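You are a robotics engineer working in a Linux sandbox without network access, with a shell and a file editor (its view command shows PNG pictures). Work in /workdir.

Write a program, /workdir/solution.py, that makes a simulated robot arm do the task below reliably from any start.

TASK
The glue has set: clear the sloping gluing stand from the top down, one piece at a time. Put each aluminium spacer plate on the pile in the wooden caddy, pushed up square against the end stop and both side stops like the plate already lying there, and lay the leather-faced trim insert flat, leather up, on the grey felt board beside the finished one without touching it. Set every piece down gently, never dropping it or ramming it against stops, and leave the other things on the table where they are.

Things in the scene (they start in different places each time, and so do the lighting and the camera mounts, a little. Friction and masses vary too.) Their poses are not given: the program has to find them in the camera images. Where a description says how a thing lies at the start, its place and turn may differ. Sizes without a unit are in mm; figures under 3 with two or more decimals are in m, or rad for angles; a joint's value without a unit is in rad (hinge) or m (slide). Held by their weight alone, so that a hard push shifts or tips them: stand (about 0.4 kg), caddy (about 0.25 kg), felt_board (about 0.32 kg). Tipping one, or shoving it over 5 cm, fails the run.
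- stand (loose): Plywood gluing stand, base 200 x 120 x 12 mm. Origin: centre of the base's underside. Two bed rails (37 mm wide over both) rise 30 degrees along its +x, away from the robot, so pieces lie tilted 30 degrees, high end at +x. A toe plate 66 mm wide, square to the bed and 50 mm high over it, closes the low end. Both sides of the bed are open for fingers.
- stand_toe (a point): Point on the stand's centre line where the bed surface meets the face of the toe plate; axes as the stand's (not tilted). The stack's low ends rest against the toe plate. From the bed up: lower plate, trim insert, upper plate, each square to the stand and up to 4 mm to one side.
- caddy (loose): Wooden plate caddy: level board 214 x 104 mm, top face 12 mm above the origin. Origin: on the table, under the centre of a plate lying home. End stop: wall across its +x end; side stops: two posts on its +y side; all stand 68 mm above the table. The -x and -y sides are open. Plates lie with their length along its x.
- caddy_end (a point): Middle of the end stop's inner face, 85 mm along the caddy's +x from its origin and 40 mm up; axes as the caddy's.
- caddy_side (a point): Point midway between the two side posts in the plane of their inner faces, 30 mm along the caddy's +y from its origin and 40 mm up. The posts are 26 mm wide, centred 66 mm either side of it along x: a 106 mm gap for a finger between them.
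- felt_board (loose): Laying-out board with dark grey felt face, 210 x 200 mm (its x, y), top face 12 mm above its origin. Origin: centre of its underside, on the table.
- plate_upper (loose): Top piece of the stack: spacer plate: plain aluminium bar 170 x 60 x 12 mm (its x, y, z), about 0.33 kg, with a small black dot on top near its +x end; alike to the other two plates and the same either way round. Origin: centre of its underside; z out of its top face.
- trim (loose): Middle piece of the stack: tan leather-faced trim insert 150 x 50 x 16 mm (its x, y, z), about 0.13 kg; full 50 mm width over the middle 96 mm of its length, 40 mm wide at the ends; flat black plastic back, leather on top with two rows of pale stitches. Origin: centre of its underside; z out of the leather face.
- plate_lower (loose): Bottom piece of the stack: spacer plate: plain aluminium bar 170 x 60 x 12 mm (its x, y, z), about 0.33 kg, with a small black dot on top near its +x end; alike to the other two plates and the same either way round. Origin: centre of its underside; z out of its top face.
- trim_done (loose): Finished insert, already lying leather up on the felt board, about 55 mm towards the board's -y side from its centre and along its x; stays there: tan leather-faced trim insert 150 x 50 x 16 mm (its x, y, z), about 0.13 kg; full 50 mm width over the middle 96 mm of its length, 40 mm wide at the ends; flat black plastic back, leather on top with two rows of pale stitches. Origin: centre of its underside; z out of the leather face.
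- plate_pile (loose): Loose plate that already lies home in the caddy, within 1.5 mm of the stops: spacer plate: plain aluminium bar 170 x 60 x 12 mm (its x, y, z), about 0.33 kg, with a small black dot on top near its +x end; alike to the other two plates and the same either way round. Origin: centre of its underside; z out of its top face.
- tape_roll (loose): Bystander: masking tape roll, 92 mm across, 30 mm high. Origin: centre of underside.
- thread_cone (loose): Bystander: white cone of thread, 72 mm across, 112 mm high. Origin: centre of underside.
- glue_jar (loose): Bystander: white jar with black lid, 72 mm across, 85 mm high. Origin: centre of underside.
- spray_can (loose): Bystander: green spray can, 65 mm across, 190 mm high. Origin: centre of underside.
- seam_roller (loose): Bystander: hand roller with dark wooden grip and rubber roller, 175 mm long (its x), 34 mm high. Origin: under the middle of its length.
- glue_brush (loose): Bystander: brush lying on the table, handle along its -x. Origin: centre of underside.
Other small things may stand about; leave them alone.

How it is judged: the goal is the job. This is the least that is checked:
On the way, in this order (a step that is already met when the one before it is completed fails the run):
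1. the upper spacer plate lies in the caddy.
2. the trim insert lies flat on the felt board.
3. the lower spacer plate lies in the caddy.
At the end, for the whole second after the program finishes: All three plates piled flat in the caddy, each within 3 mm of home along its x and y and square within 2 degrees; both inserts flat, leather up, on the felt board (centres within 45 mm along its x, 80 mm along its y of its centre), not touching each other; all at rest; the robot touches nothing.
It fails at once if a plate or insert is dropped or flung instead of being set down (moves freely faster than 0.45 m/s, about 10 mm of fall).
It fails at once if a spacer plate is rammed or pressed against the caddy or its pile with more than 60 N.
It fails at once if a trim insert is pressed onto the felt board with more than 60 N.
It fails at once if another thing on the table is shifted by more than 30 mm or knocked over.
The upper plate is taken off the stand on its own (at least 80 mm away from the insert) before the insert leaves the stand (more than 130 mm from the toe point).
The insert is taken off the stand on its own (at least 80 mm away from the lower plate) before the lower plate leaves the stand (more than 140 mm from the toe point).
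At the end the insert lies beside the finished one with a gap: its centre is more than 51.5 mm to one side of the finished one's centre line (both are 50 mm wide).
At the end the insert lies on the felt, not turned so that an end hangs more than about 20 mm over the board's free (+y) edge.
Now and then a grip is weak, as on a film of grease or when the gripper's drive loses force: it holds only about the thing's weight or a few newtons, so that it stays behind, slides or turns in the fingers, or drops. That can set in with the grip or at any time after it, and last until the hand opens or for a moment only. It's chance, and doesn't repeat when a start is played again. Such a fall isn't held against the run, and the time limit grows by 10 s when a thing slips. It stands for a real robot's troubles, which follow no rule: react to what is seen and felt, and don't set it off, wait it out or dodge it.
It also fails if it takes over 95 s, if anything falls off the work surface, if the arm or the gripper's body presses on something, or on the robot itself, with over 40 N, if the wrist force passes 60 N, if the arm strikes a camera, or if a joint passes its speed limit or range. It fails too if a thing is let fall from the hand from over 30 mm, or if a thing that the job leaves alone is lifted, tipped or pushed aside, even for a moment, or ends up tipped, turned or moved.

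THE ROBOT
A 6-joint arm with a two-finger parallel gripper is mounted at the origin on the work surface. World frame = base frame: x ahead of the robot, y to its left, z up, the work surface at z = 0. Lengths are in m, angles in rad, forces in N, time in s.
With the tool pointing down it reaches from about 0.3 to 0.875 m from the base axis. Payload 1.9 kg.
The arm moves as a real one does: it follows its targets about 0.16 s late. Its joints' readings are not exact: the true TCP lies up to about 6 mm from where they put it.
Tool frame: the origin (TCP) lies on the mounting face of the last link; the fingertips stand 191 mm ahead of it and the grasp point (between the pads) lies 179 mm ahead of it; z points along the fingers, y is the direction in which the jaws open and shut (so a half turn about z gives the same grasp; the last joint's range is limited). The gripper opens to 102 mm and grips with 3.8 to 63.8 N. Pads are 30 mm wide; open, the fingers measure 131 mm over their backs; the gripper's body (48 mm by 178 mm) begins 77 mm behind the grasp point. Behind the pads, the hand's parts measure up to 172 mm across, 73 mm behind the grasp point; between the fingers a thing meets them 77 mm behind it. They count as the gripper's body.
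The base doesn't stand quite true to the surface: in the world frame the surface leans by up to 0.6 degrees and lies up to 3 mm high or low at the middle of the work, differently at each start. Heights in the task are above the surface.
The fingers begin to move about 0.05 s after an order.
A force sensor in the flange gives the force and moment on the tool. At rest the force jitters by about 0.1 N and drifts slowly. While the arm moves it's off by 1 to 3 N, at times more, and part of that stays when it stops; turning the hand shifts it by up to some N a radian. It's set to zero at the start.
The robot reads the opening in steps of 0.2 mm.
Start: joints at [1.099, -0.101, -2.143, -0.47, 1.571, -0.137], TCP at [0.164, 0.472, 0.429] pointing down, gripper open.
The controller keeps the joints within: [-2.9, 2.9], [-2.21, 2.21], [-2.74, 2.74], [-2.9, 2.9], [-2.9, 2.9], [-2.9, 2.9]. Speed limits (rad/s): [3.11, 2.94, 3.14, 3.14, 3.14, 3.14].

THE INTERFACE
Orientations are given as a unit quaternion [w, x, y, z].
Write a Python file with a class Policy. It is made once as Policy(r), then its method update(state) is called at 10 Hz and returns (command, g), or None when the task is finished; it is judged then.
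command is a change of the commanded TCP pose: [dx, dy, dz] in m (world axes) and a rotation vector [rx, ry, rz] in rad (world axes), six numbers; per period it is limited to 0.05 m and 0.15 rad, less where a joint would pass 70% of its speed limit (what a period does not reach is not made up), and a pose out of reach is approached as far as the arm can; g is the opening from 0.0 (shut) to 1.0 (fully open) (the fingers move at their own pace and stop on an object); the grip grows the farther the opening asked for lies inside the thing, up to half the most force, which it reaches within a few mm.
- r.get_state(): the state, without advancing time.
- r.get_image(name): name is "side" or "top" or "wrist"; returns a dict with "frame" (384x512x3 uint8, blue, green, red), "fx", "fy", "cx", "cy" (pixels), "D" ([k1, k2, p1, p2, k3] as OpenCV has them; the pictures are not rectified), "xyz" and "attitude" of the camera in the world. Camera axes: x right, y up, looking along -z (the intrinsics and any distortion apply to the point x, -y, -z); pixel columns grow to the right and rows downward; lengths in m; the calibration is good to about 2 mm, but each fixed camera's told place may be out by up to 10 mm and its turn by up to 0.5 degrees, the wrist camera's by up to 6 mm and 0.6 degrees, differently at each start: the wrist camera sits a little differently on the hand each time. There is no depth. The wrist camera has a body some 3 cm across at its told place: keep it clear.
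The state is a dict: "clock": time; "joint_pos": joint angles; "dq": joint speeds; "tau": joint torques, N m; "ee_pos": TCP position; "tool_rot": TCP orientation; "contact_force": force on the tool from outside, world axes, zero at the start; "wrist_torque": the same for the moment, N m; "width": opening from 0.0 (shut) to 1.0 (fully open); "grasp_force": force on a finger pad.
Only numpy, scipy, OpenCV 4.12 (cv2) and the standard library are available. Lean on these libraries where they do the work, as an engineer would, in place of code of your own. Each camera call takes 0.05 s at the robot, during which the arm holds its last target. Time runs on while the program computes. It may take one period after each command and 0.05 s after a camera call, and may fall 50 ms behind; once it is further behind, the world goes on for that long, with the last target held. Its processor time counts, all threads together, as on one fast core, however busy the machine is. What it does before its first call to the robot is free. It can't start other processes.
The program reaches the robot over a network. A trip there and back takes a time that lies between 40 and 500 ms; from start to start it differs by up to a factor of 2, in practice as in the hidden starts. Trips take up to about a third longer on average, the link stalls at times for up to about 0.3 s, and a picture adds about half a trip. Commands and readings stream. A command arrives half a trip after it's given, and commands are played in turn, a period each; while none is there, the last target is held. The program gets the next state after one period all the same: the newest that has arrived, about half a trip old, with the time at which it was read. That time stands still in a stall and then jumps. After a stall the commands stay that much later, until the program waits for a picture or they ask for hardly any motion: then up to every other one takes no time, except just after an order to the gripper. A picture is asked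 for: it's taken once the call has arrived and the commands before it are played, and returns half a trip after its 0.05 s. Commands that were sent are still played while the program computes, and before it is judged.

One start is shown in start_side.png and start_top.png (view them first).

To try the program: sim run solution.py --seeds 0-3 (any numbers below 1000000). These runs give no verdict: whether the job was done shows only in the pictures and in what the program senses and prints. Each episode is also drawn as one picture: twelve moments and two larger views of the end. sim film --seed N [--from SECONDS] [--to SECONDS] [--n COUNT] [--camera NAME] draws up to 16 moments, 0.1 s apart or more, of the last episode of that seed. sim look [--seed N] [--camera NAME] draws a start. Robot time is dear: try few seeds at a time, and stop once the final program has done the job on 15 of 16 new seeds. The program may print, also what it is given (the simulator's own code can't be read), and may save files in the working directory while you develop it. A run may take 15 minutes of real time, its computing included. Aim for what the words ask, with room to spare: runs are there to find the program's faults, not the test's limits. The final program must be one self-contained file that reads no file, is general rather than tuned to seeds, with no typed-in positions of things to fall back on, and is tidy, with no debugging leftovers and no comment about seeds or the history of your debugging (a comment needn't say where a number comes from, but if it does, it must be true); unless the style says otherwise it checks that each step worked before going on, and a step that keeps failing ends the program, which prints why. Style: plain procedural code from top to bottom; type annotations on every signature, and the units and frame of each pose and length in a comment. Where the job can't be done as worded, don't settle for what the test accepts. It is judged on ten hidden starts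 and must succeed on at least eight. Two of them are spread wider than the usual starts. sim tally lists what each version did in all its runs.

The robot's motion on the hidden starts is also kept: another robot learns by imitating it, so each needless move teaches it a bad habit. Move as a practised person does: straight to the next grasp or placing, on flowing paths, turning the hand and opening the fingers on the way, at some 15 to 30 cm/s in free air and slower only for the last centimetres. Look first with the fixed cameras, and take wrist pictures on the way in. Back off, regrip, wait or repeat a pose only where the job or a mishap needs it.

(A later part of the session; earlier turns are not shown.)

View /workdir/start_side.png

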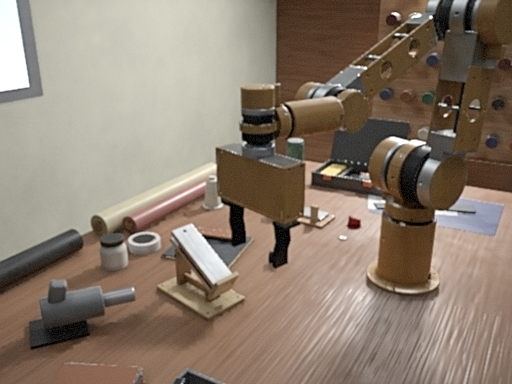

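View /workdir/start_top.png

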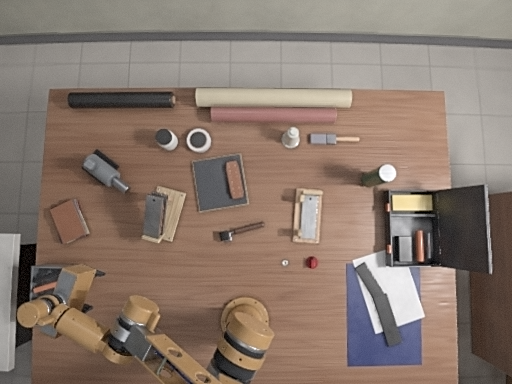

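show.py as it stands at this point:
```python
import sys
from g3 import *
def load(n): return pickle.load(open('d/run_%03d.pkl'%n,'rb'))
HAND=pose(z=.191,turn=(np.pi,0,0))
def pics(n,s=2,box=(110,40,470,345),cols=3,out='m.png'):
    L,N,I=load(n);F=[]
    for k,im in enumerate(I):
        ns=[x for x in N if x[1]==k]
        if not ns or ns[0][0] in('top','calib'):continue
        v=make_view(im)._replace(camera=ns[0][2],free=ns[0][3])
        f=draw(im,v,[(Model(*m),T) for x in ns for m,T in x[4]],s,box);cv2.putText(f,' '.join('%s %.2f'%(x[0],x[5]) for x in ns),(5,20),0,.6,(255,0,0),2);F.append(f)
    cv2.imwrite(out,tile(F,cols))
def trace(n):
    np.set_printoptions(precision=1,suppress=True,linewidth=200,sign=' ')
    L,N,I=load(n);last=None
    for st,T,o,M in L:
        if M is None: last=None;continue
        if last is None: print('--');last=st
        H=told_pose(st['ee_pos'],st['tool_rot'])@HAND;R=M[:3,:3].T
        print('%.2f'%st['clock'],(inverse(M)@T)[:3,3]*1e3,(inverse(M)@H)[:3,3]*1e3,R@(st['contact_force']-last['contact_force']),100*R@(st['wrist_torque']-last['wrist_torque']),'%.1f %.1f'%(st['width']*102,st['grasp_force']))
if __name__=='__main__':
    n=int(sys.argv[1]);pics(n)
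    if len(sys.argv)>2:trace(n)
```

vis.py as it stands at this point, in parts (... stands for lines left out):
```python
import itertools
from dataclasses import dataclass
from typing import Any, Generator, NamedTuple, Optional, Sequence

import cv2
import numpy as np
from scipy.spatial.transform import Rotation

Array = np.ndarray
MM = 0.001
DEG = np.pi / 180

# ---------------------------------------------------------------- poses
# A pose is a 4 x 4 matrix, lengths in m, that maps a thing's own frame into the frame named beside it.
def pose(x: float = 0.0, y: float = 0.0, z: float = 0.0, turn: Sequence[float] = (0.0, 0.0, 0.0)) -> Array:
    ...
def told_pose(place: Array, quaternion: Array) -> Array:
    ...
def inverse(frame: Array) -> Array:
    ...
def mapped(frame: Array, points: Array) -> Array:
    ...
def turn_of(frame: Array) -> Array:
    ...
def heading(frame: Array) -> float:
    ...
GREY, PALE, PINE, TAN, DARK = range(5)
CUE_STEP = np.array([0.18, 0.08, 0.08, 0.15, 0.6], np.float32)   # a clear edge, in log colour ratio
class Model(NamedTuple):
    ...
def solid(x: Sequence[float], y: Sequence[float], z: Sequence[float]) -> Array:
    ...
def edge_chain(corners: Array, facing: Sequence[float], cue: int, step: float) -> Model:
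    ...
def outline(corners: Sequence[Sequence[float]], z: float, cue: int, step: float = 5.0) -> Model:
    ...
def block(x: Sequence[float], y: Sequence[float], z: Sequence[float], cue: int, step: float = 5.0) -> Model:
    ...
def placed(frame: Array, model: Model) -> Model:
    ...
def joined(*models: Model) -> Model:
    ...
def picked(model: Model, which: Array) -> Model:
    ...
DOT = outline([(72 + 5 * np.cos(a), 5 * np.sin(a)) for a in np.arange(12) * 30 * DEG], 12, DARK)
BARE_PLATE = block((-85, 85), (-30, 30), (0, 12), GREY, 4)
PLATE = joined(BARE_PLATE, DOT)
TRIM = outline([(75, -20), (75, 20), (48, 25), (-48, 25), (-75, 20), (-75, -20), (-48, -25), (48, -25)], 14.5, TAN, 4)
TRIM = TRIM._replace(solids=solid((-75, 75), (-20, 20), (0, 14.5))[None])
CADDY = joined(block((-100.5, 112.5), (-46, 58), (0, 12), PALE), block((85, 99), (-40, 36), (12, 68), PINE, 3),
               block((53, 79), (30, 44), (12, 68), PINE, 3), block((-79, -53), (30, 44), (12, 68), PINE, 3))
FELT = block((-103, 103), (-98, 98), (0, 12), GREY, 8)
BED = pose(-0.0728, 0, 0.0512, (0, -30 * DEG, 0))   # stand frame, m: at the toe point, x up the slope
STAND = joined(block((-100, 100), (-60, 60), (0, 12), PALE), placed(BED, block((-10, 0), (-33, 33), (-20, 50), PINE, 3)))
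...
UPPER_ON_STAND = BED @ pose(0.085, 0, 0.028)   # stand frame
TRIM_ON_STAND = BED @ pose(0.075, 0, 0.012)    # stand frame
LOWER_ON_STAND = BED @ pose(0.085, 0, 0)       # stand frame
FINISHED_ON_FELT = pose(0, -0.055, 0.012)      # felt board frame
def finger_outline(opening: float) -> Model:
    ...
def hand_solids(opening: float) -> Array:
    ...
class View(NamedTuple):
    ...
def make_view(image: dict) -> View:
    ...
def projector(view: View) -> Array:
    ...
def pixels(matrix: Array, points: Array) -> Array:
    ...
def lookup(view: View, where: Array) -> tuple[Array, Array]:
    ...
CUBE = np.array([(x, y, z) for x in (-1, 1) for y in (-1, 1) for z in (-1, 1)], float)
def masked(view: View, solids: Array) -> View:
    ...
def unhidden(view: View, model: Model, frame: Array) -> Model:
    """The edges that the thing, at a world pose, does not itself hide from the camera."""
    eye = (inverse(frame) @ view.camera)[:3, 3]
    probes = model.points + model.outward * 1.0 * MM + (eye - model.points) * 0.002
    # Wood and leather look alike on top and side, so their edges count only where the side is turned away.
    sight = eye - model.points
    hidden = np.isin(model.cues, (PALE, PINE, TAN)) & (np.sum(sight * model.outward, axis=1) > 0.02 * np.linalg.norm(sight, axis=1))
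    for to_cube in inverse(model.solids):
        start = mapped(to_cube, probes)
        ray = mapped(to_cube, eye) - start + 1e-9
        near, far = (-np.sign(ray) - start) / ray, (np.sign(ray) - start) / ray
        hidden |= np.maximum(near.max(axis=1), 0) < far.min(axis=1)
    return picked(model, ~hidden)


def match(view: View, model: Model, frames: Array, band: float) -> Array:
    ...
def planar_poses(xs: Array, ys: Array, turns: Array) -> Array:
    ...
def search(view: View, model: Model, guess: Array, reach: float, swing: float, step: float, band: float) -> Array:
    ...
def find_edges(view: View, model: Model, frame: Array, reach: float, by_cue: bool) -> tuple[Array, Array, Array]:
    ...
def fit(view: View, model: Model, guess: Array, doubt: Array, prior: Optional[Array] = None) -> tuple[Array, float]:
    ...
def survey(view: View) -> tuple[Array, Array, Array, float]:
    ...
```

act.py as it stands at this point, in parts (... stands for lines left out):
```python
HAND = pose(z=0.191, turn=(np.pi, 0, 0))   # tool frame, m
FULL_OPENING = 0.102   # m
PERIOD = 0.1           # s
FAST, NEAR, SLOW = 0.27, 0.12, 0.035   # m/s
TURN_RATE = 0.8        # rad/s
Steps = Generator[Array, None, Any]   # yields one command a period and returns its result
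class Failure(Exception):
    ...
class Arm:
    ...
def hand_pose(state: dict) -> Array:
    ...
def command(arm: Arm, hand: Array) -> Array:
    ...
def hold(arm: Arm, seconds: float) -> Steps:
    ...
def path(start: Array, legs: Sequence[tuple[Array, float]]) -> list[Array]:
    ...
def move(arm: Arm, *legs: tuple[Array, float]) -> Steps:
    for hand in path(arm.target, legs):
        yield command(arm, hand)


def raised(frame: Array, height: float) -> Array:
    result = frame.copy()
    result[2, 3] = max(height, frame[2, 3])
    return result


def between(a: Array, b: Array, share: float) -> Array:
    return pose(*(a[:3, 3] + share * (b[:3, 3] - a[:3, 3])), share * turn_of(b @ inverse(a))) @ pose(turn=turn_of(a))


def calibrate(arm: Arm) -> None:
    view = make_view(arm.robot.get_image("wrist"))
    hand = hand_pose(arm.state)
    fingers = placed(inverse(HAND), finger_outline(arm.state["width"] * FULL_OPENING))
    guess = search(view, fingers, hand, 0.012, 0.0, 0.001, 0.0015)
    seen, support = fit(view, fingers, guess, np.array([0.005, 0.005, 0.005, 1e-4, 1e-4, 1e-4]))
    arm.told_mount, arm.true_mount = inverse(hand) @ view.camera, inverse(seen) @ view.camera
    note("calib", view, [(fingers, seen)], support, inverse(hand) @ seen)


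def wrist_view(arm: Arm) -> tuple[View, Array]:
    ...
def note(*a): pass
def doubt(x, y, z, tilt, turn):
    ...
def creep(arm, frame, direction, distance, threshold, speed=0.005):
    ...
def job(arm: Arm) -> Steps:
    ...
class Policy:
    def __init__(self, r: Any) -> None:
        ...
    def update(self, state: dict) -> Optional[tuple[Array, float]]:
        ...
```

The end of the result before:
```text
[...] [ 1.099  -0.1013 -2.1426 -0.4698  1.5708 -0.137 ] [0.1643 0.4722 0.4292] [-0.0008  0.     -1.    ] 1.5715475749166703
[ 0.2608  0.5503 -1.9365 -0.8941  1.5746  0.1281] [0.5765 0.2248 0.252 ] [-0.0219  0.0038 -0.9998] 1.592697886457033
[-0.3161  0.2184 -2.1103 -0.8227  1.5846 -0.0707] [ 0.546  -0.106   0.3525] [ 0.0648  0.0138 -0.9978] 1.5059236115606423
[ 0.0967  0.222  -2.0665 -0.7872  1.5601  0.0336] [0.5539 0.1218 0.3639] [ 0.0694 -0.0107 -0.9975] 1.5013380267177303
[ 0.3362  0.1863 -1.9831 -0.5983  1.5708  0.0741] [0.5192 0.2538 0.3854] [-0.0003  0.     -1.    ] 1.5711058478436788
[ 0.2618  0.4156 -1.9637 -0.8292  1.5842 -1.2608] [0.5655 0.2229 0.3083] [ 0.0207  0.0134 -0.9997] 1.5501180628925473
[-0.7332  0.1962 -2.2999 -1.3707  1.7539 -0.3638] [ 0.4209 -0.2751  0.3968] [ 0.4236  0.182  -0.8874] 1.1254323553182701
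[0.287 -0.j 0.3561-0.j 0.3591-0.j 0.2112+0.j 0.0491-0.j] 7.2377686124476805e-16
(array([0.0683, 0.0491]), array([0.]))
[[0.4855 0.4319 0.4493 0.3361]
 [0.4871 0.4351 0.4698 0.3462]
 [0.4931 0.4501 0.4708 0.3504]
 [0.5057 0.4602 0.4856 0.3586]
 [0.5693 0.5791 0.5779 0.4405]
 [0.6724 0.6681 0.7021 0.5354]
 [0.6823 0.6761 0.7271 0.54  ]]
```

```bash
cd /workdir; python3 - <<'E'
s=open('vis.py').read()
s=s.replace("Wood and leather look alike on top and side, so their edges count","Wood looks alike on top and side, so its edges count").replace("(PALE, PINE, TAN))","(PALE, PINE))")
s=s.replace("import numpy as np\n","import numpy as np\nfrom scipy.optimize import brentq\n")
open('vis.py','w').write(s)
s=open('act.py').read()
i=s.index('def path(');j=s.index('def move(')
s=s[:i]+'''def fold_room(hand: Array) -> float:
    """How far (m) the arm's fourth joint stays outside the nearest it may come to the shoulder, at a world hand pose."""
    up = hand[:3, 2]
    wrist = hand[:3, 3] + (0.191 + 0.0491) * up
    azimuth = np.arctan2(wrist[1], wrist[0]) - np.arcsin(0.0683 / max(np.hypot(*wrist[:2]), 0.1))
    outward = np.array([np.cos(azimuth), np.sin(azimuth), 0])
    lean = np.arctan2(-up @ outward, up[2])
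    return float(np.hypot(wrist @ outward - 0.2112 * np.cos(lean), wrist[2] - 0.2112 * np.sin(lean) - 0.287)) - 0.150


def reachable(hand: Array) -> Array:
    """A world hand pose, stood up about the fingertips just enough for the elbow to fold that far."""
    across = np.array([-hand[1, 3], hand[0, 3], 0]) / np.hypot(*hand[:2, 3])

    def stood_up(angle: float) -> Array:
        return pose(*hand[:3, 3], across * angle) @ pose(turn=turn_of(hand))

    if fold_room(hand) >= 0:
        return hand
    if fold_room(stood_up(0.8)) < 0:
        raise Failure("a place is too near the base to be reached")
    return stood_up(brentq(lambda angle: fold_room(stood_up(angle)), 0, 0.8, xtol=1e-4))


def polar(hand: Array) -> Array:
    """A world hand pose as radius (m), azimuth (rad), height (m) and world yaw, pitch and roll (rad)."""
    return np.r_[np.hypot(*hand[:2, 3]), np.arctan2(hand[1, 3], hand[0, 3]), hand[2, 3],
                 Rotation.from_matrix(hand[:3, :3]).as_euler("ZYX")]


def from_polar(knot: Array) -> Array:
    return pose(knot[0] * np.cos(knot[1]), knot[0] * np.sin(knot[1]), knot[2], Rotation.from_euler("ZYX", knot[3:]).as_rotvec())


def path(start: Array, legs: Sequence[tuple[Array, float]]) -> list[Array]:
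    knots = np.array([polar(start), *(polar(reachable(hand)) for hand, _ in legs)])
    steps = np.diff(knots, axis=0)
    steps[:, 1] *= (knots[1:, 0] + knots[:-1, 0]) / 2
    spans = np.maximum(np.linalg.norm(steps[:, :3], axis=1) / [speed for _, speed in legs],
                       np.linalg.norm(steps[:, 3:], axis=1) / TURN_RATE)
    times = np.r_[0, np.cumsum(spans + 1e-6)]
    window, half = np.hanning(11)[1:-1], 0.18
    moments = np.linspace(-half, times[-1] + half, int(np.ceil((times[-1] + half) / PERIOD)) + 2)[1:]
    around = moments[:, None] + np.linspace(-half, half, len(window))
    smooth = np.stack([np.interp(around, times, column) @ window / window.sum() for column in knots.T], axis=1)
    return [from_polar(knot) for knot in smooth]


'''+s[j:]
s=s.replace("        yield command(arm, hand)\n","        yield command(arm, reachable(hand))\n")
i=s.index('def between(');j=s.index('def calibrate')
s=s[:i]+'''def between(a: Array, b: Array, share: float) -> Array:
    return from_polar(polar(a) + share * (polar(b) - polar(a)))


'''+s[j:]
open('act.py','w').write(s)
E
cat vis.py act.py hooks.py > dev.py; sim run dev.py --seeds 0; python3 show.py 1 t
```

View /workdir/m.png

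```text
seed 0: ran (47.07 s, 0.18 s of it while the program computed)
  peaks (forces smoothed over 0.04 s; joint_speed as a share of its limit): {'wrist_N': 22.46, 'joint_speed': 0.28}
  printed:
    d/run_001.pkl
    0.0 top 0.72 [ 550.2 -334.3    0. ] [  0.   0. -16.]
    0.0 calib 0.87 [-3.8 -2.5  2.5] [0. 0. 0.]
    4.7 stand 0.97 [ 547.2 -338.1    2.7] [  0.5  -0.2 -16.7]
    4.7 piece 0.82 [ 0.   0.9 -0.2] [0.  0.  0.1]
    10.0 held 0.86 [-1.   0.9 -1.6] [-0.1 -0.6 -0.1]
    10.0 caddy 0.90 [562.8 210.9   5. ] [-0.3  1.4  7.8]
    16.9 lying 0.86 [-0.6  1.2  0.1] [-0.  -0.2 -0.4]
    16.9 caddy2 0.83 [-0.4  0.6 -0.5] [ 0.3 -0.3  0.2]
    19.8 stand 0.92 [ 547.  -337.9    3. ] [  0.6  -0.2 -16.6]
    19.8 piece 0.81 [ 0.  -1.6 -0.5] [ 0.   0.  -0.2]
    24.4 held 0.96 [-0.5 -0.1 -4.7] [ 0.  -0.2  0.1]
    24.4 felt 1.00 [ 542.5 -103.4    4.8] [ -0.    0.1 -14.6]
    24.4 done 0.85 [ -4.1 -48.7  12.3] [-0.  -0.   1.8]
    29.9 lying 0.93 [ 1.9  0.9 -0.1] [0.  0.  0.3]
    32.1 stand 0.96 [ 547.1 -338.     2.6] [  0.6  -0.2 -16.7]
    32.1 piece 1.00 [-0.1  1.9 -0. ] [ 0.   0.1 -0.1]
    37.8 held 0.85 [-1.1 -0.2 -4.9] [ 0.  -0.2  0.1]
    37.8 caddy 0.98 [562.9 211.4   4.5] [-0.4  1.2  7.4]
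    45.7 lying 0.87 [2.9 2.6 0.5] [-0.  -0.1 -0.3]
    45.7 caddy2 0.95 [ 0.3  0.1 -0.1] [-0.  -0.1 -0.2]
seed 0 drawn, picture: /workdir/pics/film_4_0.png
1 run
--
11.07 [-4. -4.  4.] [-3.9 -3.9  7.8] [ 0.  0.  0.] [ 0.  0.  0.] 59.7 31.9
11.17 [-4. -4.  4.] [-3.2 -3.8  6.6] [-1.   0.   4.1] [  9.5 -15.7   0.5] 59.7 31.9
11.27 [-4. -4.  4.] [-3.  -3.9  5.9] [-0.6 -0.5  4.6] [  3.4 -23.3  -2.5] 59.7 31.9
11.37 [-4. -4.  4.] [-3.1 -3.9  5.5] [-0.3 -0.4  4.7] [  5.8 -34.6  -5.2] 59.7 31.9
11.46 [-4. -4.  4.] [-3.1 -3.9  5.2] [ 1.  -0.5  4.8] [  6.6 -50.6  -6.1] 59.7 31.9
11.58 [-4. -4.  4.] [-3.2 -3.9  5. ] [ 1.3 -0.2  5.1] [ 10.9 -58.8  -7.2] 59.7 31.9
11.67 [-4. -4.  4.] [-3.2 -3.9  4.9] [ 1.  -0.3  5.3] [ 11.4 -58.4  -5.2] 59.7 31.9
11.77 [-4. -4.  4.] [-3.2 -3.9  4.8] [ 1.4 -0.2  6.1] [ 14.9 -64.8  -6.8] 59.7 31.9
11.88 [-4.  -3.5  4. ] [-3.3 -3.9  4.8] [ 1.1 -0.5  6.5] [ 12.5 -56.2  -6.7] 59.7 31.9
11.98 [-4. -3.  4.] [-3.3 -3.9  4.8] [ 1.3 -0.4  7.1] [ 10.1 -52.7  -5.7] 59.7 31.9
12.07 [-4.  -2.5  4. ] [-3.3 -3.9  4.7] [ 1.  -0.4  7.9] [ 12.4 -50.1  -5.5] 59.7 31.9
12.17 [-4. -2.  4.] [-3.3 -3.9  4.7] [ 0.5 -0.7  9. ] [ 12.1 -40.7  -3.2] 59.7 31.9
12.27 [-4.  -1.5  4. ] [-3.3 -3.9  4.7] [-0.4 -0.9 10.1] [ 16.2 -24.6   2.4] 59.7 31.9
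12.38 [-4. -1.  4.] [-3.3 -3.8  4.7] [-0.2 -1.3 11.4] [ -0.7 -26.2   0.8] 59.7 31.9
12.47 [-4.  -0.5  4. ] [-3.3 -3.7  4.7] [ 0.1 -1.9 12.4] [ -9.6 -33.8  -2.8] 59.7 31.9
12.57 [-4.  0.  4.] [-3.3 -3.3  4.7] [ 0.2 -2.1 12.4] [-12.  -29.   -4.1] 59.7 31.9
12.68 [-4.   0.5  4. ] [-3.3 -2.8  4.7] [ 0.  -2.4 12.1] [-13.2 -25.6  -4.2] 59.7 31.9
12.78 [-4.  1.  4.] [-3.3 -2.3  4.7] [-0.  -2.2 12. ] [-12.8 -25.7  -3.1] 59.7 31.9
12.87 [-4.   1.5  4. ] [-3.3 -1.9  4.7] [ 0.  -2.4 12.1] [-12.6 -26.4  -5.7] 59.7 31.9
12.97 [-4.  2.  4.] [-3.3 -1.3  4.7] [ 0.3 -2.5 11.9] [-13.8 -26.3  -4.7] 59.7 31.9
13.06 [-4.   2.5  4. ] [-3.3 -0.9  4.8] [ 0.2 -2.5 11.7] [-12.2 -25.5  -5.6] 59.7 31.9
13.18 [-4.   2.5  4. ] [-3.3 -0.3  4.8] [ 0.2 -2.3 11.9] [-14.5 -26.5  -5.3] 59.7 31.9
13.28 [-4.   2.5  4. ] [-3.3  0.2  4.8] [ 0.2 -2.5 11.5] [-14.4 -27.8  -3.8] 59.7 31.9
13.38 [-4.   2.5  4. ] [-3.2  0.7  4.8] [ 0.2 -2.5 11.8] [-14.3 -24.8  -4.7] 59.7 31.9
13.47 [-4.   2.5  4. ] [-3.2  0.9  4.8] [-0.1 -2.3 11.8] [-13.3 -25.3  -5.8] 59.7 31.9
13.58 [-4.   2.5  4. ] [-3.2  1.1  4.8] [-0.  -2.2 11.9] [ -9.2 -26.3  -3.8] 59.7 31.9
13.68 [-3.5  2.5  4. ] [-3.2  1.1  4.8] [-0.1 -2.2 11.8] [ -9.5 -26.   -3.3] 59.7 31.9
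13.77 [-3.   2.5  4. ] [-3.2  1.1  4.8] [-0.1 -2.2 12. ] [ -9.8 -25.1  -2.5] 59.7 31.9
13.86 [-2.5  2.5  4. ] [-3.2  1.1  4.8] [-0.4 -2.5 11.7] [-11.7 -24.5  -2.6] 59.7 31.9
13.97 [-2.5  2.5  4. ] [-3.1  1.1  4.8] [-2.8 -1.6 14.1] [ 11.2  21.6   2.2] 59.7 31.9
14.07 [-2.5  2.5  4. ] [-2.8  1.3  4.8] [-2.5 -1.2 13.9] [ 16.8  25.4   5. ] 59.7 31.9
14.15 [-2.5  2.5  4. ] [-2.4  1.4  4.8] [-2.9 -0.6 13.9] [ 22.1  29.3   5.3] 59.7 31.9
14.28 [-2.5  2.5  4. ] [-2.   1.5  4.8] [-3.1 -1.  14.5] [ 25.3  35.8   2.2] 59.7 31.9
14.36 [-2.5  2.5  4. ] [-2.   1.5  4.8] [-3.3 -1.1 14.2] [ 24.6  36.3   1.7] 59.7 31.9
14.47 [-2.5  2.5  3.5] [-2.   1.5  4.8] [-3.4 -1.2 14.5] [ 22.8  38.6   2. ] 59.7 31.9
14.57 [-2.5  2.5  3. ] [-2.   1.5  4.8] [-3.4 -1.1 14.7] [ 23.2  40.4   1.3] 59.7 31.9
14.68 [-2.5  2.5  2.5] [-2.   1.5  4.8] [-3.4 -0.9 14.3] [ 21.   39.2   1. ] 59.7 31.9
14.78 [-2.5  2.5  2.5] [-1.8  1.5  4.7] [-4.3 -1.6 18.5] [ 21.6  60.5   0.3] 59.7 31.9
14.88 [-2.5  2.5  2.5] [-1.6  1.5  4.7] [-4.7 -2.4 20.2] [14.7 74.6 -6.5] 59.7 31.9
14.97 [-2.5  2.5  2.5] [-1.2  1.6  4.7] [-5.6 -3.  23.1] [ 4.1 96.2 -8.5] 59.7 31.9
15.08 [-2.5  2.5  2.5] [-1.   1.6  4.7] [-6.1 -3.3 24.2] [ -3.5 104.6 -12.7] 59.7 31.9
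15.18 [-2.5  2.5  2.5] [-0.9  1.6  4.7] [-6.2 -3.7 24.5] [ -5.6 109.1 -13.6] 59.7 31.9
15.28 [-2.5  2.5  2.5] [-0.9  1.6  4.7] [-6.3 -3.7 24.4] [ -6.3 112.7 -11.7] 59.7 31.9
--
25.50 [-0. -0.  4.] [-0.3 -0.   8.5] [ 0.  0.  0.] [ 0.  0.  0.] 49.8 31.9
25.60 [-0. -0.  4.] [ 0.1 -0.   6.4] [ 0.2 -0.6 -0.1] [ 1.  -0.2  0.4] 49.8 31.9
25.70 [-0. -0.  4.] [ 0.2 -0.   5.1] [-0.3 -0.4  0.4] [-1.5  1.2 -1.6] 49.8 31.9
25.78 [-0. -0.  4.] [ 0.3 -0.   4.8] [-0.1  0.1  0.4] [ 0.2 -0.3 -2.2] 49.8 31.9
25.78 [-0. -0.  4.] [ 0.3 -0.   4.8] [-0.1  0.1  0.4] [ 0.2 -0.3 -2.2] 49.8 31.9
26.01 [-0. -0.  4.] [ 0.3 -0.   4.6] [-0.2 -0.3  0.5] [-0.5  2.1 -0.2] 49.8 31.9
26.10 [-0. -0.  4.] [ 0.3 -0.   4.4] [-0.2 -0.3  0.8] [-0.7  0.6 -1.5] 49.8 31.9
26.18 [-0. -0.  4.] [ 0.2 -0.   4.3] [-0.1 -0.1  0.4] [-1.7 -0.3 -3.6] 49.8 31.9
26.30 [-0.  -0.   3.5] [ 0.2 -0.   4.2] [-0.1 -0.1  0.2] [-2.9 -1.  -0.9] 49.8 31.9
26.41 [-0. -0.  3.] [ 0.2 -0.   4.2] [-0.2 -0.3  0.2] [-0.6  1.1 -0.8] 49.8 31.9
26.50 [-0.  -0.   2.5] [ 0.1 -0.   4.2] [-0.2 -0.2  0.6] [-0.1 -0.5 -0.6] 49.8 31.9
26.60 [-0. -0.  2.] [ 0.2  0.   4. ] [-0.3 -0.4  0.5] [-2.6  0.1 -1.2] 49.8 31.9
26.70 [-0.  -0.   1.5] [ 0.1  0.1  3.5] [-0.3 -0.1  0.2] [-2.3  0.5  0.4] 49.8 31.9
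26.80 [-0. -0.  1.] [ 0.   0.1  2.9] [-0.2 -0.6  0.1] [-1.8 -0.  -0.1] 49.8 31.9
26.90 [-0.  -0.   0.5] [ 0.1  0.1  2.5] [-0.3 -0.7  0.1] [-0.2 -0.7 -2. ] 49.8 31.9
26.92 [ 0.  0.  0.] [ 0.1  0.1  2.4] [-0.1 -0.4  0.1] [-2.1  1.2 -1.5] 49.8 31.9
26.92 [ 0.   0.  -0.5] [ 0.1  0.1  2.4] [-0.1 -0.4  0.1] [-2.1  1.2 -1.5] 49.8 31.9
27.20 [ 0.  0. -1.] [ 0.   0.1  1.2] [-0.2 -0.5  0.1] [-2.7 -0.4 -0.8] 49.8 31.9
27.27 [ 0.   0.  -1.5] [ 0.1  0.1  1.1] [ 0.1 -0.2  0.1] [-0.1  0.  -1.6] 49.8 31.9
27.40 [ 0.  0. -2.] [ 0.2  0.1  0.9] [ 0.1 -0.2  0.1] [-0.6 -0.9 -0.8] 49.8 31.9
27.50 [ 0.   0.  -2.5] [ 0.2  0.1  0.4] [-0.4  0.1  1.6] [ 0.8 -2.5 -2.4] 49.8 31.9
27.61 [ 0.   0.  -2.5] [ 0.6  0.1  0.2] [-1.3 -0.3  4. ] [ 5.6  1.7  1.2] 49.8 31.9
27.68 [ 0.   0.  -2.5] [ 0.8  0.1  0.1] [-2.  -0.2  6. ] [  7.2  12.2   2.7] 49.8 31.9
27.78 [ 0.   0.  -2.5] [ 1.3  0.1  0.1] [-3.  -0.2  9.9] [ 13.8  35.8   3.9] 49.8 31.9
27.89 [ 0.   0.  -2.5] [ 1.8  0.1  0.1] [-3.7 -0.6 12.9] [ 22.8  59.3   4.4] 49.8 31.9
27.99 [ 0.   0.  -2.5] [ 2.2  0.1  0. ] [-4.5 -0.5 15.3] [ 28.4  77.9   4.1] 49.8 31.9
28.11 [ 0.   0.  -2.5] [ 2.4  0.1  0. ] [-5.  -0.5 16.1] [ 30.7  88.6   4.1] 49.8 31.9
--
38.80 [-4. -4.  4.] [-4.  -4.   7.9] [ 0.  0.  0.] [ 0.  0.  0.] 59.7 31.9
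38.81 [-4. -4.  4.] [-3.9 -4.   7.8] [-0.4  0.  -0.2] [ 0.4  0.7 -0.9] 59.7 31.9
39.00 [-4. -4.  4.] [-3.8 -4.   5. ] [-0.5  0.2 -0. ] [ 1.2  0.2 -1.6] 59.7 31.9
39.11 [-4. -4.  4.] [-3.7 -4.   4.7] [-0.4  0.6  0.1] [ 3.   0.4 -2.2] 59.7 31.9
39.20 [-4. -4.  4.] [-3.6 -4.   4.6] [-0.6  0.4  0.2] [ 1.8 -0.8 -2.4] 59.7 31.9
39.32 [-4. -4.  4.] [-3.6 -4.   4.6] [-0.6  0.3  0.6] [ 1.9 -1.  -3.7] 59.7 31.9
39.41 [-4. -4.  4.] [-3.7 -4.   4.5] [-0.4  0.3  0.8] [ 3.3 -4.8 -2. ] 59.7 31.9
39.49 [-4. -4.  4.] [-3.7 -4.   4.4] [-0.3  0.3  1. ] [ 4.2 -9.2 -2.2] 59.7 31.9
39.61 [-4.  -3.5  4. ] [-3.7 -4.   4.4] [-0.   0.5  1.3] [  5.2 -12.5  -2.8] 59.7 31.9
39.70 [-4. -3.  4.] [-3.7 -4.   4.4] [-0.2  0.3  1.4] [  4.8 -13.5  -1.7] 59.7 31.9
39.80 [-4.  -2.5  4. ] [-3.7 -4.   4.3] [-0.3  0.6  1.2] [  5.4 -15.3  -1.7] 59.7 31.9
39.88 [-4. -2.  4.] [-3.7 -4.   4.3] [-0.2  0.2  1.5] [  4.6 -16.7  -2.2] 59.7 31.9
40.01 [-4.  -1.5  4. ] [-3.8 -3.7  4.2] [-0.4 -0.   1.7] [ -0.5 -14.7  -4.1] 59.7 31.9
40.10 [-4. -1.  4.] [-3.9 -3.2  4.1] [-0.6 -0.2  2. ] [  0.1 -16.6  -4.6] 59.7 31.9
40.19 [-4.  -0.5  4. ] [-4.1 -2.8  4. ] [-0.  -0.3  2.5] [ -2.2 -19.8  -4. ] 59.7 31.9
40.31 [-4. -0.  4.] [-4.1 -2.2  4. ] [-0.6 -0.4  2.1] [ -2.1 -14.5  -6.3] 59.7 31.9
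40.40 [-4.   0.5  4. ] [-3.9 -1.7  4.1] [-0.5 -0.3  2. ] [ -0.9 -12.3  -5.1] 59.7 31.9
40.50 [-4.  1.  4.] [-3.9 -1.2  4.1] [-0.4 -0.4  1.9] [ -3.2 -14.8  -4.4] 59.7 31.9
40.60 [-4.   1.5  4. ] [-3.8 -0.7  4.1] [-0.4 -0.   1.9] [ -1.5 -14.9  -4.3] 59.7 31.9
40.68 [-4.  2.  4.] [-3.8 -0.3  4.2] [-0.3 -0.8  2.1] [ -1.4 -16.1  -2.2] 59.7 31.9
40.80 [-4.  2.  4.] [-3.8  0.1  4.2] [-0.5 -2.3  2.2] [-39.6 -15.1   6.1] 59.7 31.9
40.92 [-4.  2.  4.] [-3.8  0.5  4.2] [-0.6 -2.9  2.6] [-54.8 -12.6  -4.5] 59.7 31.9
41.00 [-4.  2.  4.] [-3.8  0.9  4.2] [-0.8 -3.   2.3] [-56.4 -13.2  -5.2] 59.7 31.9
41.11 [-4.  2.  4.] [-3.8  1.5  4.2] [-0.5 -3.   2.5] [-54.8 -18.4  -5.6] 59.7 31.9
41.21 [-4.  2.  4.] [-3.8  1.7  4.2] [-0.3 -3.1  2.3] [-54.1 -21.4  -7.6] 59.7 31.9
41.28 [-3.5  2.   4. ] [-3.8  1.8  4.2] [-0.  -3.2  2.1] [-56.4 -21.5  -7.5] 59.7 31.9
41.38 [-3.  2.  4.] [-3.8  1.9  4.2] [ 0.2 -3.   2. ] [-54.5 -26.1  -6.2] 59.7 31.9
41.50 [-2.5  2.   4. ] [-3.8  1.9  4.2] [ 0.  -2.9  2. ] [-54.3 -28.4  -5.8] 59.7 31.9
41.61 [-2.  2.  4.] [-3.8  1.9  4.1] [-1.  -3.2  2.9] [-57.   -3.9  -4.6] 59.7 31.9
41.71 [-1.5  2.   4. ] [-3.6  2.   4. ] [-1.7 -3.1  2.5] [-50.2   3.8  -5.2] 59.7 31.9
41.81 [-1.  2.  4.] [-3.2  2.1  4. ] [-2.  -2.8  2.5] [-51.9   3.6  -5. ] 59.7 31.9
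41.92 [-0.5  2.   4. ] [-2.6  2.2  4. ] [-1.8 -3.2  2.7] [-50.1   3.4  -2.8] 59.7 31.9
41.98 [-0.  2.  4.] [-2.3  2.2  4. ] [-1.7 -3.   2.5] [-49.9   6.   -5.6] 59.7 31.9
42.12 [ 0.5  2.   4. ] [-1.6  2.3  4.1] [-1.8 -3.   2.3] [-52.3   6.   -7.8] 59.7 31.9
42.21 [ 1.  2.  4.] [-1.1  2.4  4.1] [-1.3 -2.6  2.3] [-53.9   3.1  -9.4] 59.7 31.9
42.31 [ 1.5  2.   4. ] [-0.6  2.4  4.1] [-1.7 -3.1  2.3] [-51.1   5.   -7.6] 59.7 31.9
42.41 [ 2.  2.  4.] [-0.1  2.5  4.1] [-1.8 -3.1  2.3] [-53.3   4.1  -7.3] 59.7 31.9
42.51 [ 2.  2.  4.] [ 0.4  2.6  4.1] [-2.3 -3.3  2.6] [-53.6  14.9  -7.7] 59.7 31.9
42.61 [ 2.  2.  4.] [ 0.7  2.7  4. ] [-4.2 -1.4  3.6] [-17.9  42.9  -2.4] 59.7 31.9
42.71 [ 2.  2.  4.] [ 1.2  2.8  4. ] [-4.  -0.6  3.3] [  3.8  44.7   0.4] 59.7 31.9
42.81 [ 2.  2.  4.] [ 1.7  2.7  4. ] [-3.5  0.7  2.9] [ 21.7  41.2   1.4] 59.7 31.9
42.90 [ 2.  2.  4.] [ 1.9  2.7  4.1] [-3.6  1.3  2.7] [ 29.4  38.1   3. ] 59.7 31.9
42.98 [ 2.   2.   3.5] [ 1.9  2.6  4.1] [-3.4  1.2  2.8] [ 35.   39.2   4.7] 59.7 31.9
43.12 [ 2.  2.  3.] [ 2.   2.4  4.1] [-3.7  1.1  2.8] [ 34.6  38.8   4.4] 59.7 31.9
43.19 [ 2.   2.   2.5] [ 2.   2.3  4.1] [-3.5  1.4  2.6] [ 34.1  37.5   6.1] 59.7 31.9
43.29 [ 2.  2.  2.] [ 2.   2.2  4.1] [-3.5  1.1  2.8] [ 35.   37.7   4.8] 59.7 31.9
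43.42 [ 2.   2.   1.5] [ 2.1  2.1  3.7] [-3.4  1.2  4.1] [ 35.9  24.3   4.7] 59.7 31.9
43.50 [ 2.   2.   1.5] [ 2.2  2.   3.4] [-4.3  0.9  5.5] [ 31.1  39.5   3.2] 59.7 31.9
43.61 [ 2.   2.   1.5] [ 2.4  2.   3.1] [-4.6  0.4  5.7] [ 28.5  37.7   1.2] 59.7 31.9
43.71 [ 2.   2.   1.5] [ 2.4  2.   2.6] [-5.3  0.   8. ] [27.3 56.5 -2.3] 59.7 31.9
43.80 [ 2.   2.   1.5] [ 2.8  2.   2.6] [-6.2  0.1 10.7] [23.9 69.1 -0.2] 59.7 31.9
43.88 [ 2.   2.   1.5] [ 2.8  2.   2.6] [-6.  -0.3 10.6] [ 21.6  71.    0.6] 59.7 31.9
44.00 [ 2.   2.   1.5] [ 2.9  2.   2.6] [-6.  -0.2 10.5] [ 22.7  73.9   1.6] 59.7 31.9
```

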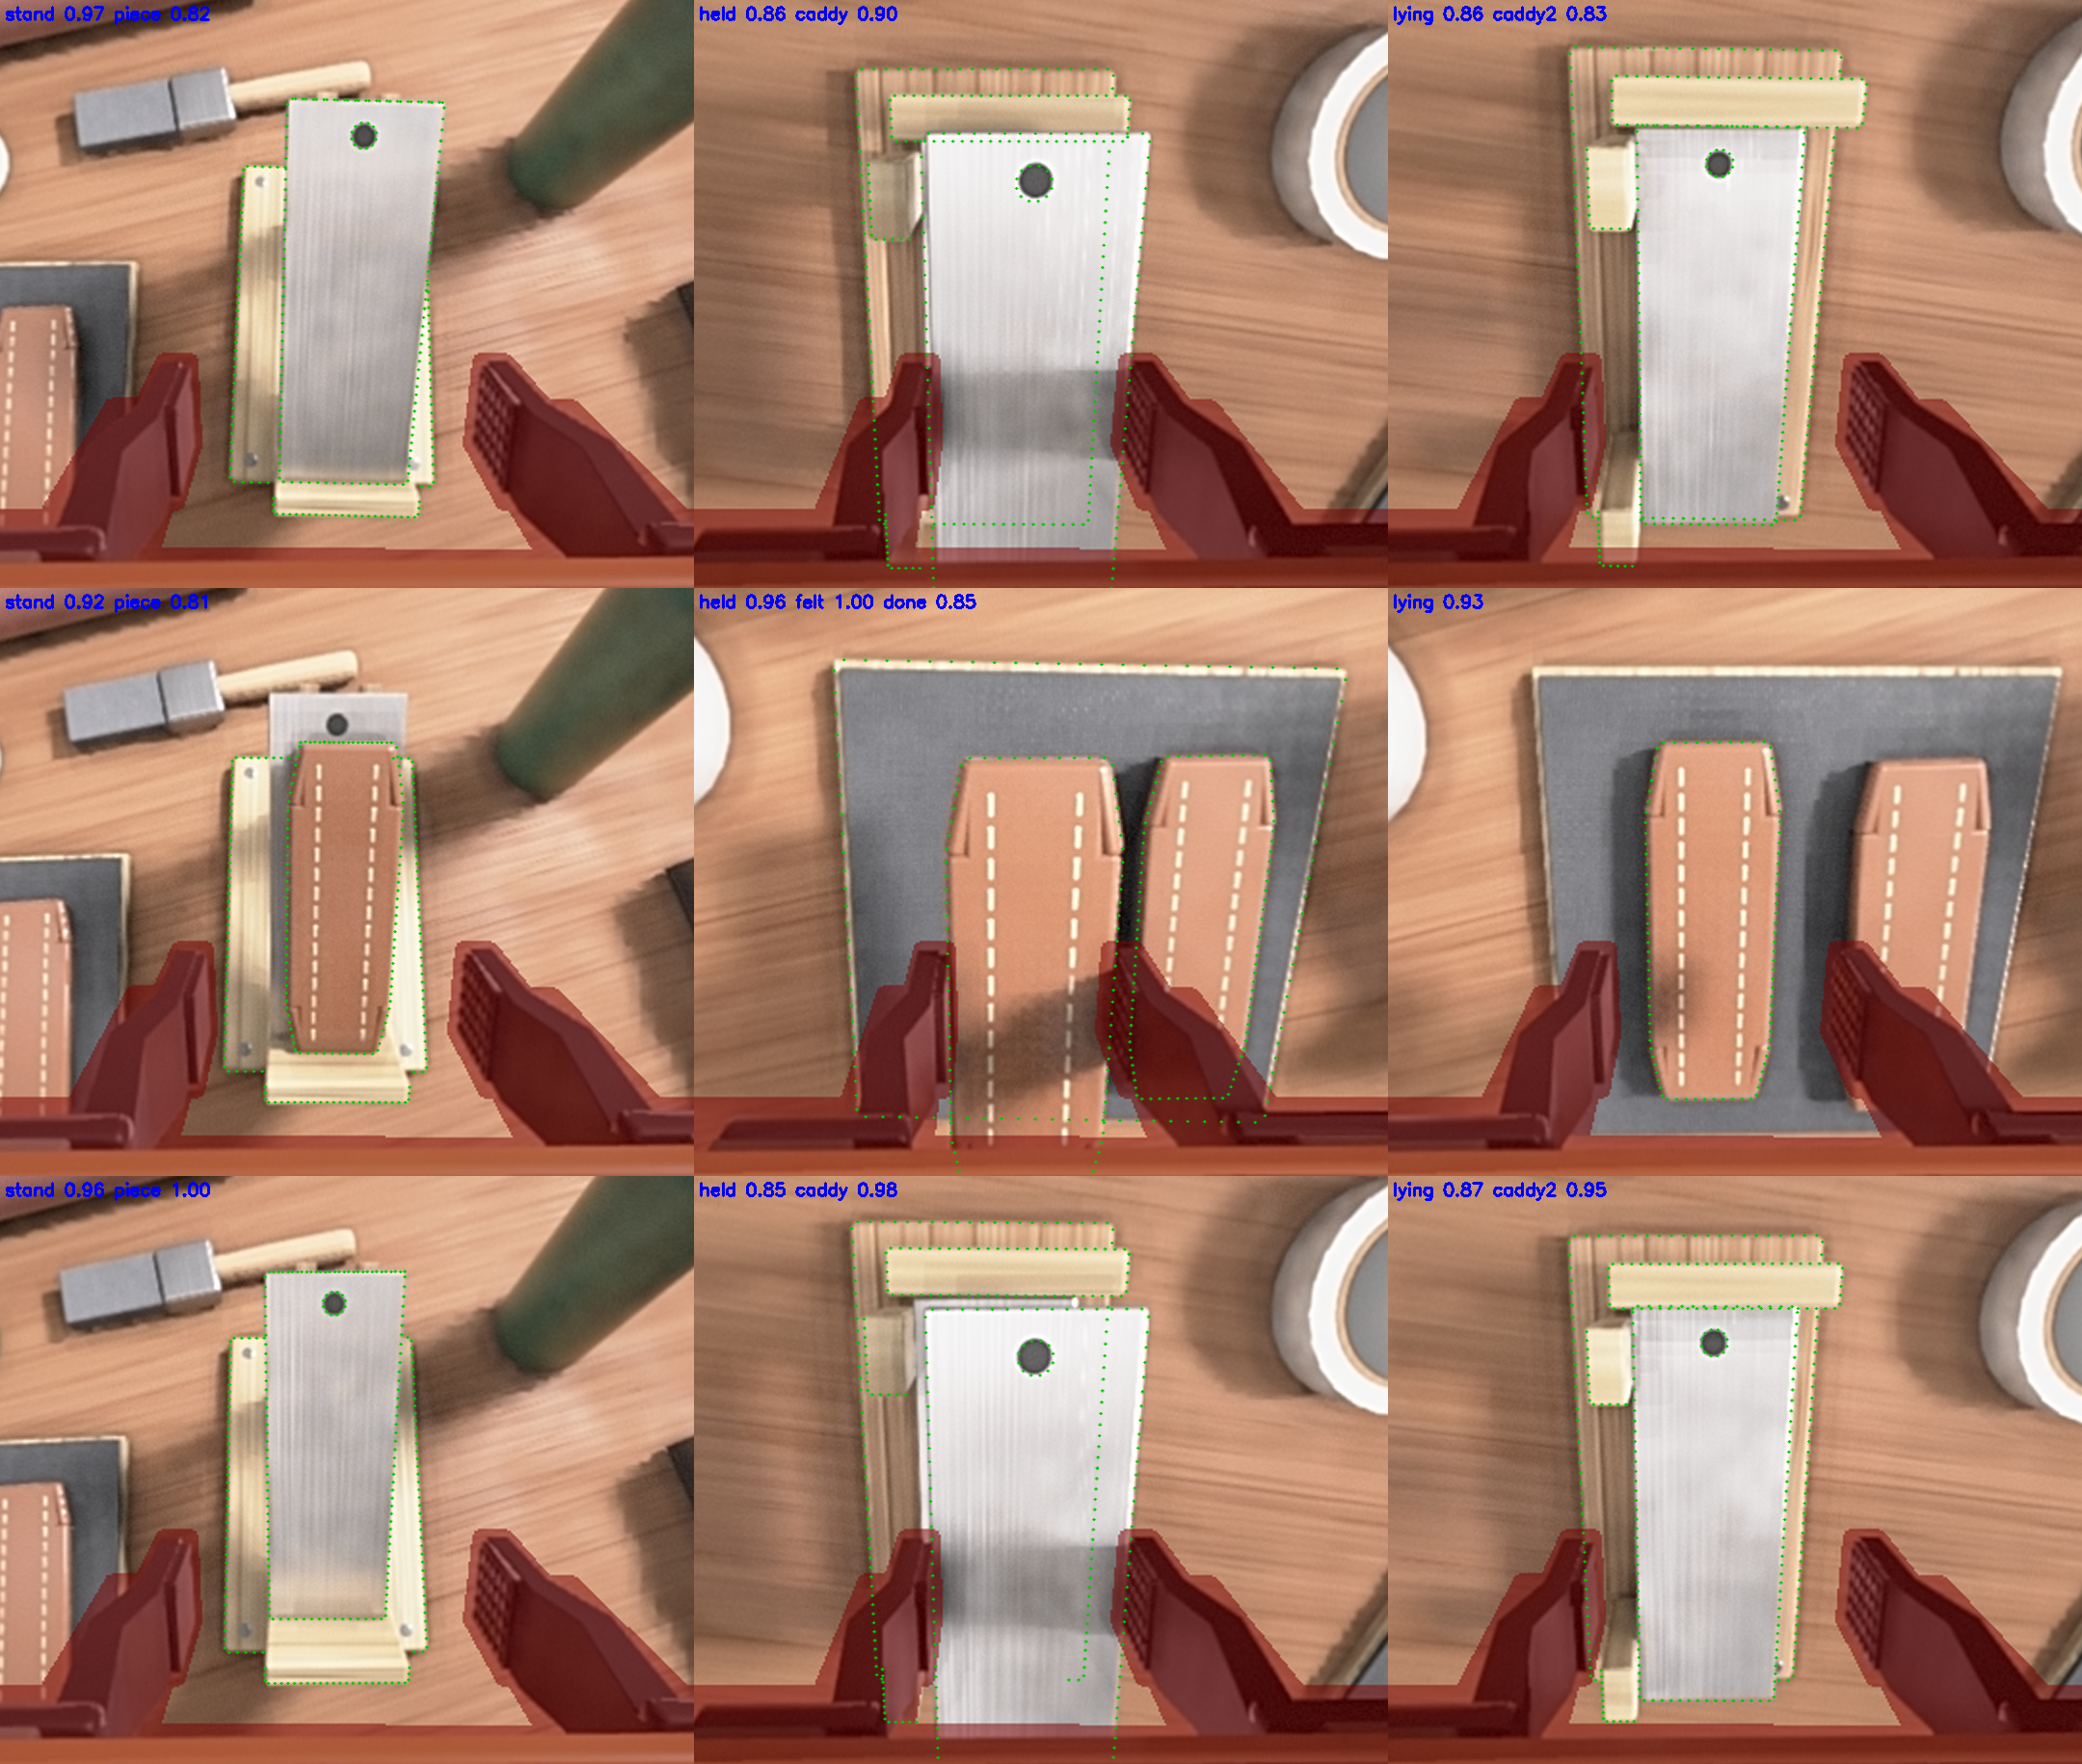

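```bash
cd /workdir; cat > b1.py <<'E'
from show import *
from scipy.optimize import least_squares
views=[]
for n in (0,1):
    Lg,N,I2=load(n)
    for x in N:
        if x[0] in('caddy','caddy2'):
            v=make_view(I2[x[1]])._replace(camera=x[2],free=x[3]);lvl={0:24,1:36}[n] if x[0]=='caddy2' else None
            if n==0 and x[1]>8: continue
            if n==0: v=v._replace(free=[y for y in N if y[1]==x[1]][0][3]);lvl=24
            if n==1 and x[1]>8 and lvl: lvl=48
            views.append((v,x[4][0][1],lvl,(n,x[1])))
for v,T,lvl,tag in views:
    M=CADDY if lvl is None else joined(CADDY,placed(pose(z=lvl/1e3-.012),PLATE))
    T2,q=fit(v,M,T,np.array([5e-3,5e-3,5e-3,.02,.02,.05]))
    out=[tag,T2[:3,3]*1e3,turn_of(T2)/DEG]
    if lvl:
        P=placed(pose(z=lvl/1e3-.012),PLATE);T3,q=fit(v,P,T,np.array([5e-3,5e-3,5e-3,.002,.02,.05]));out+=['plate',T3[:3,3]*1e3,turn_of(T3)/DEG]
    np.set_printoptions(precision=1);print(*out)
    T=pose(*T2[:2,3],.0068,(.003,-.001,heading(T2)))
    T,q=fit(v,M,T,np.array([5e-3,5e-3,1e-5,1e-5,1e-5,.05]))
    s=unhidden(v,M,T);e,n,w=find_edges(v,s,T,2.5,False);m=np.sum((e-pixels(projector(v)@T,s.points))*n,1)
    sc=np.sum((pixels(projector(v)@T,s.points+s.outward*MM)-pixels(projector(v)@T,s.points))*n,1)
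    key=np.c_[np.rint(s.points[:,2]*1e3),np.rint(s.outward[:,:2]),np.rint((s.points*s.outward).sum(1)*1e3),np.where(s.points[:,0]>0,1,-1)].astype(int);ok=(w>.2)&(s.cues!=DARK)
    print('   ',*['%s:%.1f'%(''.join(str(k.tolist()).split()),np.median((m/sc)[(key==k).all(1)&ok])) for k in np.unique(key[ok],axis=0)])
E
python3 b1.py
```

```text
(0, 3) [562.7 211.4   4.2] [-0.6  1.2  7.5] plate [561.5 212.1   5.5] [-0.2 -2.3  7.5]
    [12,-1,0,100,-1]:0.2 [12,0,-1,46,-1]:0.1 [12,0,-1,46,1]:0.0 [12,0,1,58,-1]:-0.7 [12,0,1,58,1]:-0.8 [12,1,0,112,1]:-0.1 [24,-1,0,85,-1]:-1.6 [24,0,-1,30,-1]:-0.9 [24,0,-1,30,1]:-0.4 [24,0,1,30,-1]:1.0 [24,0,1,30,1]:0.9 [68,-1,0,-85,1]:-1.8 [68,-1,0,-53,1]:-1.7 [68,0,-1,40,1]:-1.1 [68,0,1,36,1]:-0.3 [68,0,1,44,1]:-0.2
(0, 4) [562.7 211.3   4.1] [-0.6  1.2  7.3] plate [563.8 212.5   6.9] [-0.4 -0.4  7.3]
    [12,-1,0,100,-1]:0.1 [12,0,-1,46,-1]:0.2 [12,0,-1,46,1]:0.0 [12,0,1,58,-1]:-1.0 [12,0,1,58,1]:-1.2 [12,1,0,112,1]:-0.4 [24,-1,0,85,-1]:-1.1 [24,0,-1,30,-1]:-0.7 [24,0,-1,30,1]:-0.2 [24,0,1,30,-1]:0.2 [24,0,1,30,1]:0.8 [68,-1,0,-85,1]:-1.3 [68,-1,0,-53,1]:-1.7 [68,0,-1,-30,-1]:-0.2 [68,0,-1,-30,1]:-0.6 [68,0,-1,40,1]:-1.2 [68,0,1,36,1]:-0.3 [68,0,1,44,-1]:-0.7 [68,0,1,44,1]:-0.3
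(1, 3) [562.6 210.7   5.9] [-0.5  1.8  7.8]
    [12,0,-1,46,1]:-0.6 [12,0,1,58,-1]:0.0 [12,0,1,58,1]:-0.3 [12,1,0,112,1]:-0.0 [68,-1,0,-85,1]:-0.0 [68,-1,0,-53,1]:0.2 [68,0,-1,40,1]:-1.6 [68,0,1,36,1]:0.2 [68,0,1,44,1]:0.2 [68,1,0,99,1]:-0.2
(1, 4) [562.8 211.4   5.3] [-1.3  1.2  7.2] plate [561.9 211.8   5.4] [-0.6  0.1  7.5]
    [12,-1,0,100,-1]:0.1 [12,0,-1,46,-1]:0.3 [12,0,-1,46,1]:0.6 [12,0,1,58,-1]:-1.1 [12,0,1,58,1]:-1.5 [12,1,0,112,1]:-1.0 [36,-1,0,85,-1]:0.2 [36,0,-1,30,-1]:-0.5 [36,0,-1,30,1]:-0.2 [36,0,1,30,-1]:0.1 [36,0,1,30,1]:0.0 [68,-1,0,-85,1]:0.0 [68,-1,0,-53,1]:-0.9 [68,0,-1,40,1]:-0.5 [68,0,1,36,1]:-1.0 [68,0,1,44,-1]:-1.0 [68,0,1,44,1]:-1.0 [68,1,0,99,1]:0.5
(1, 9) [562.9 211.4   4.4] [-0.4  1.2  7.4]
    [12,0,-1,46,1]:-0.9 [12,0,1,58,-1]:0.0 [12,0,1,58,1]:-0.2 [12,1,0,112,1]:-1.3 [68,-1,0,-85,1]:-0.5 [68,-1,0,-53,1]:-1.1 [68,-1,0,79,-1]:-0.5 [68,0,-1,40,1]:-1.6 [68,0,1,36,1]:0.3 [68,0,1,44,1]:0.2 [68,1,0,99,1]:0.0
(1, 10) [565.4 214.3   5.1] [-0.5  1.   7.3] plate [566.6 214.6   6.6] [-0.4 -0.1  7.1]
    [12,-1,0,100,-1]:0.7 [12,0,-1,46,-1]:0.2 [12,0,-1,46,1]:-0.1 [12,0,1,58,-1]:-1.0 [12,0,1,58,1]:-0.7 [12,1,0,112,1]:-1.7 [48,-1,0,85,-1]:-0.3 [48,0,-1,30,-1]:-0.2 [48,0,-1,30,1]:0.1 [48,0,1,30,-1]:0.2 [48,0,1,30,1]:0.1 [68,-1,0,-85,1]:-0.5 [68,-1,0,-53,1]:-0.1 [68,-1,0,79,-1]:-0.2 [68,0,-1,40,1]:-1.3 [68,0,1,36,1]:-0.3 [68,0,1,44,-1]:-0.7 [68,0,1,44,1]:-0.1 [68,1,0,99,1]:-0.1
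```

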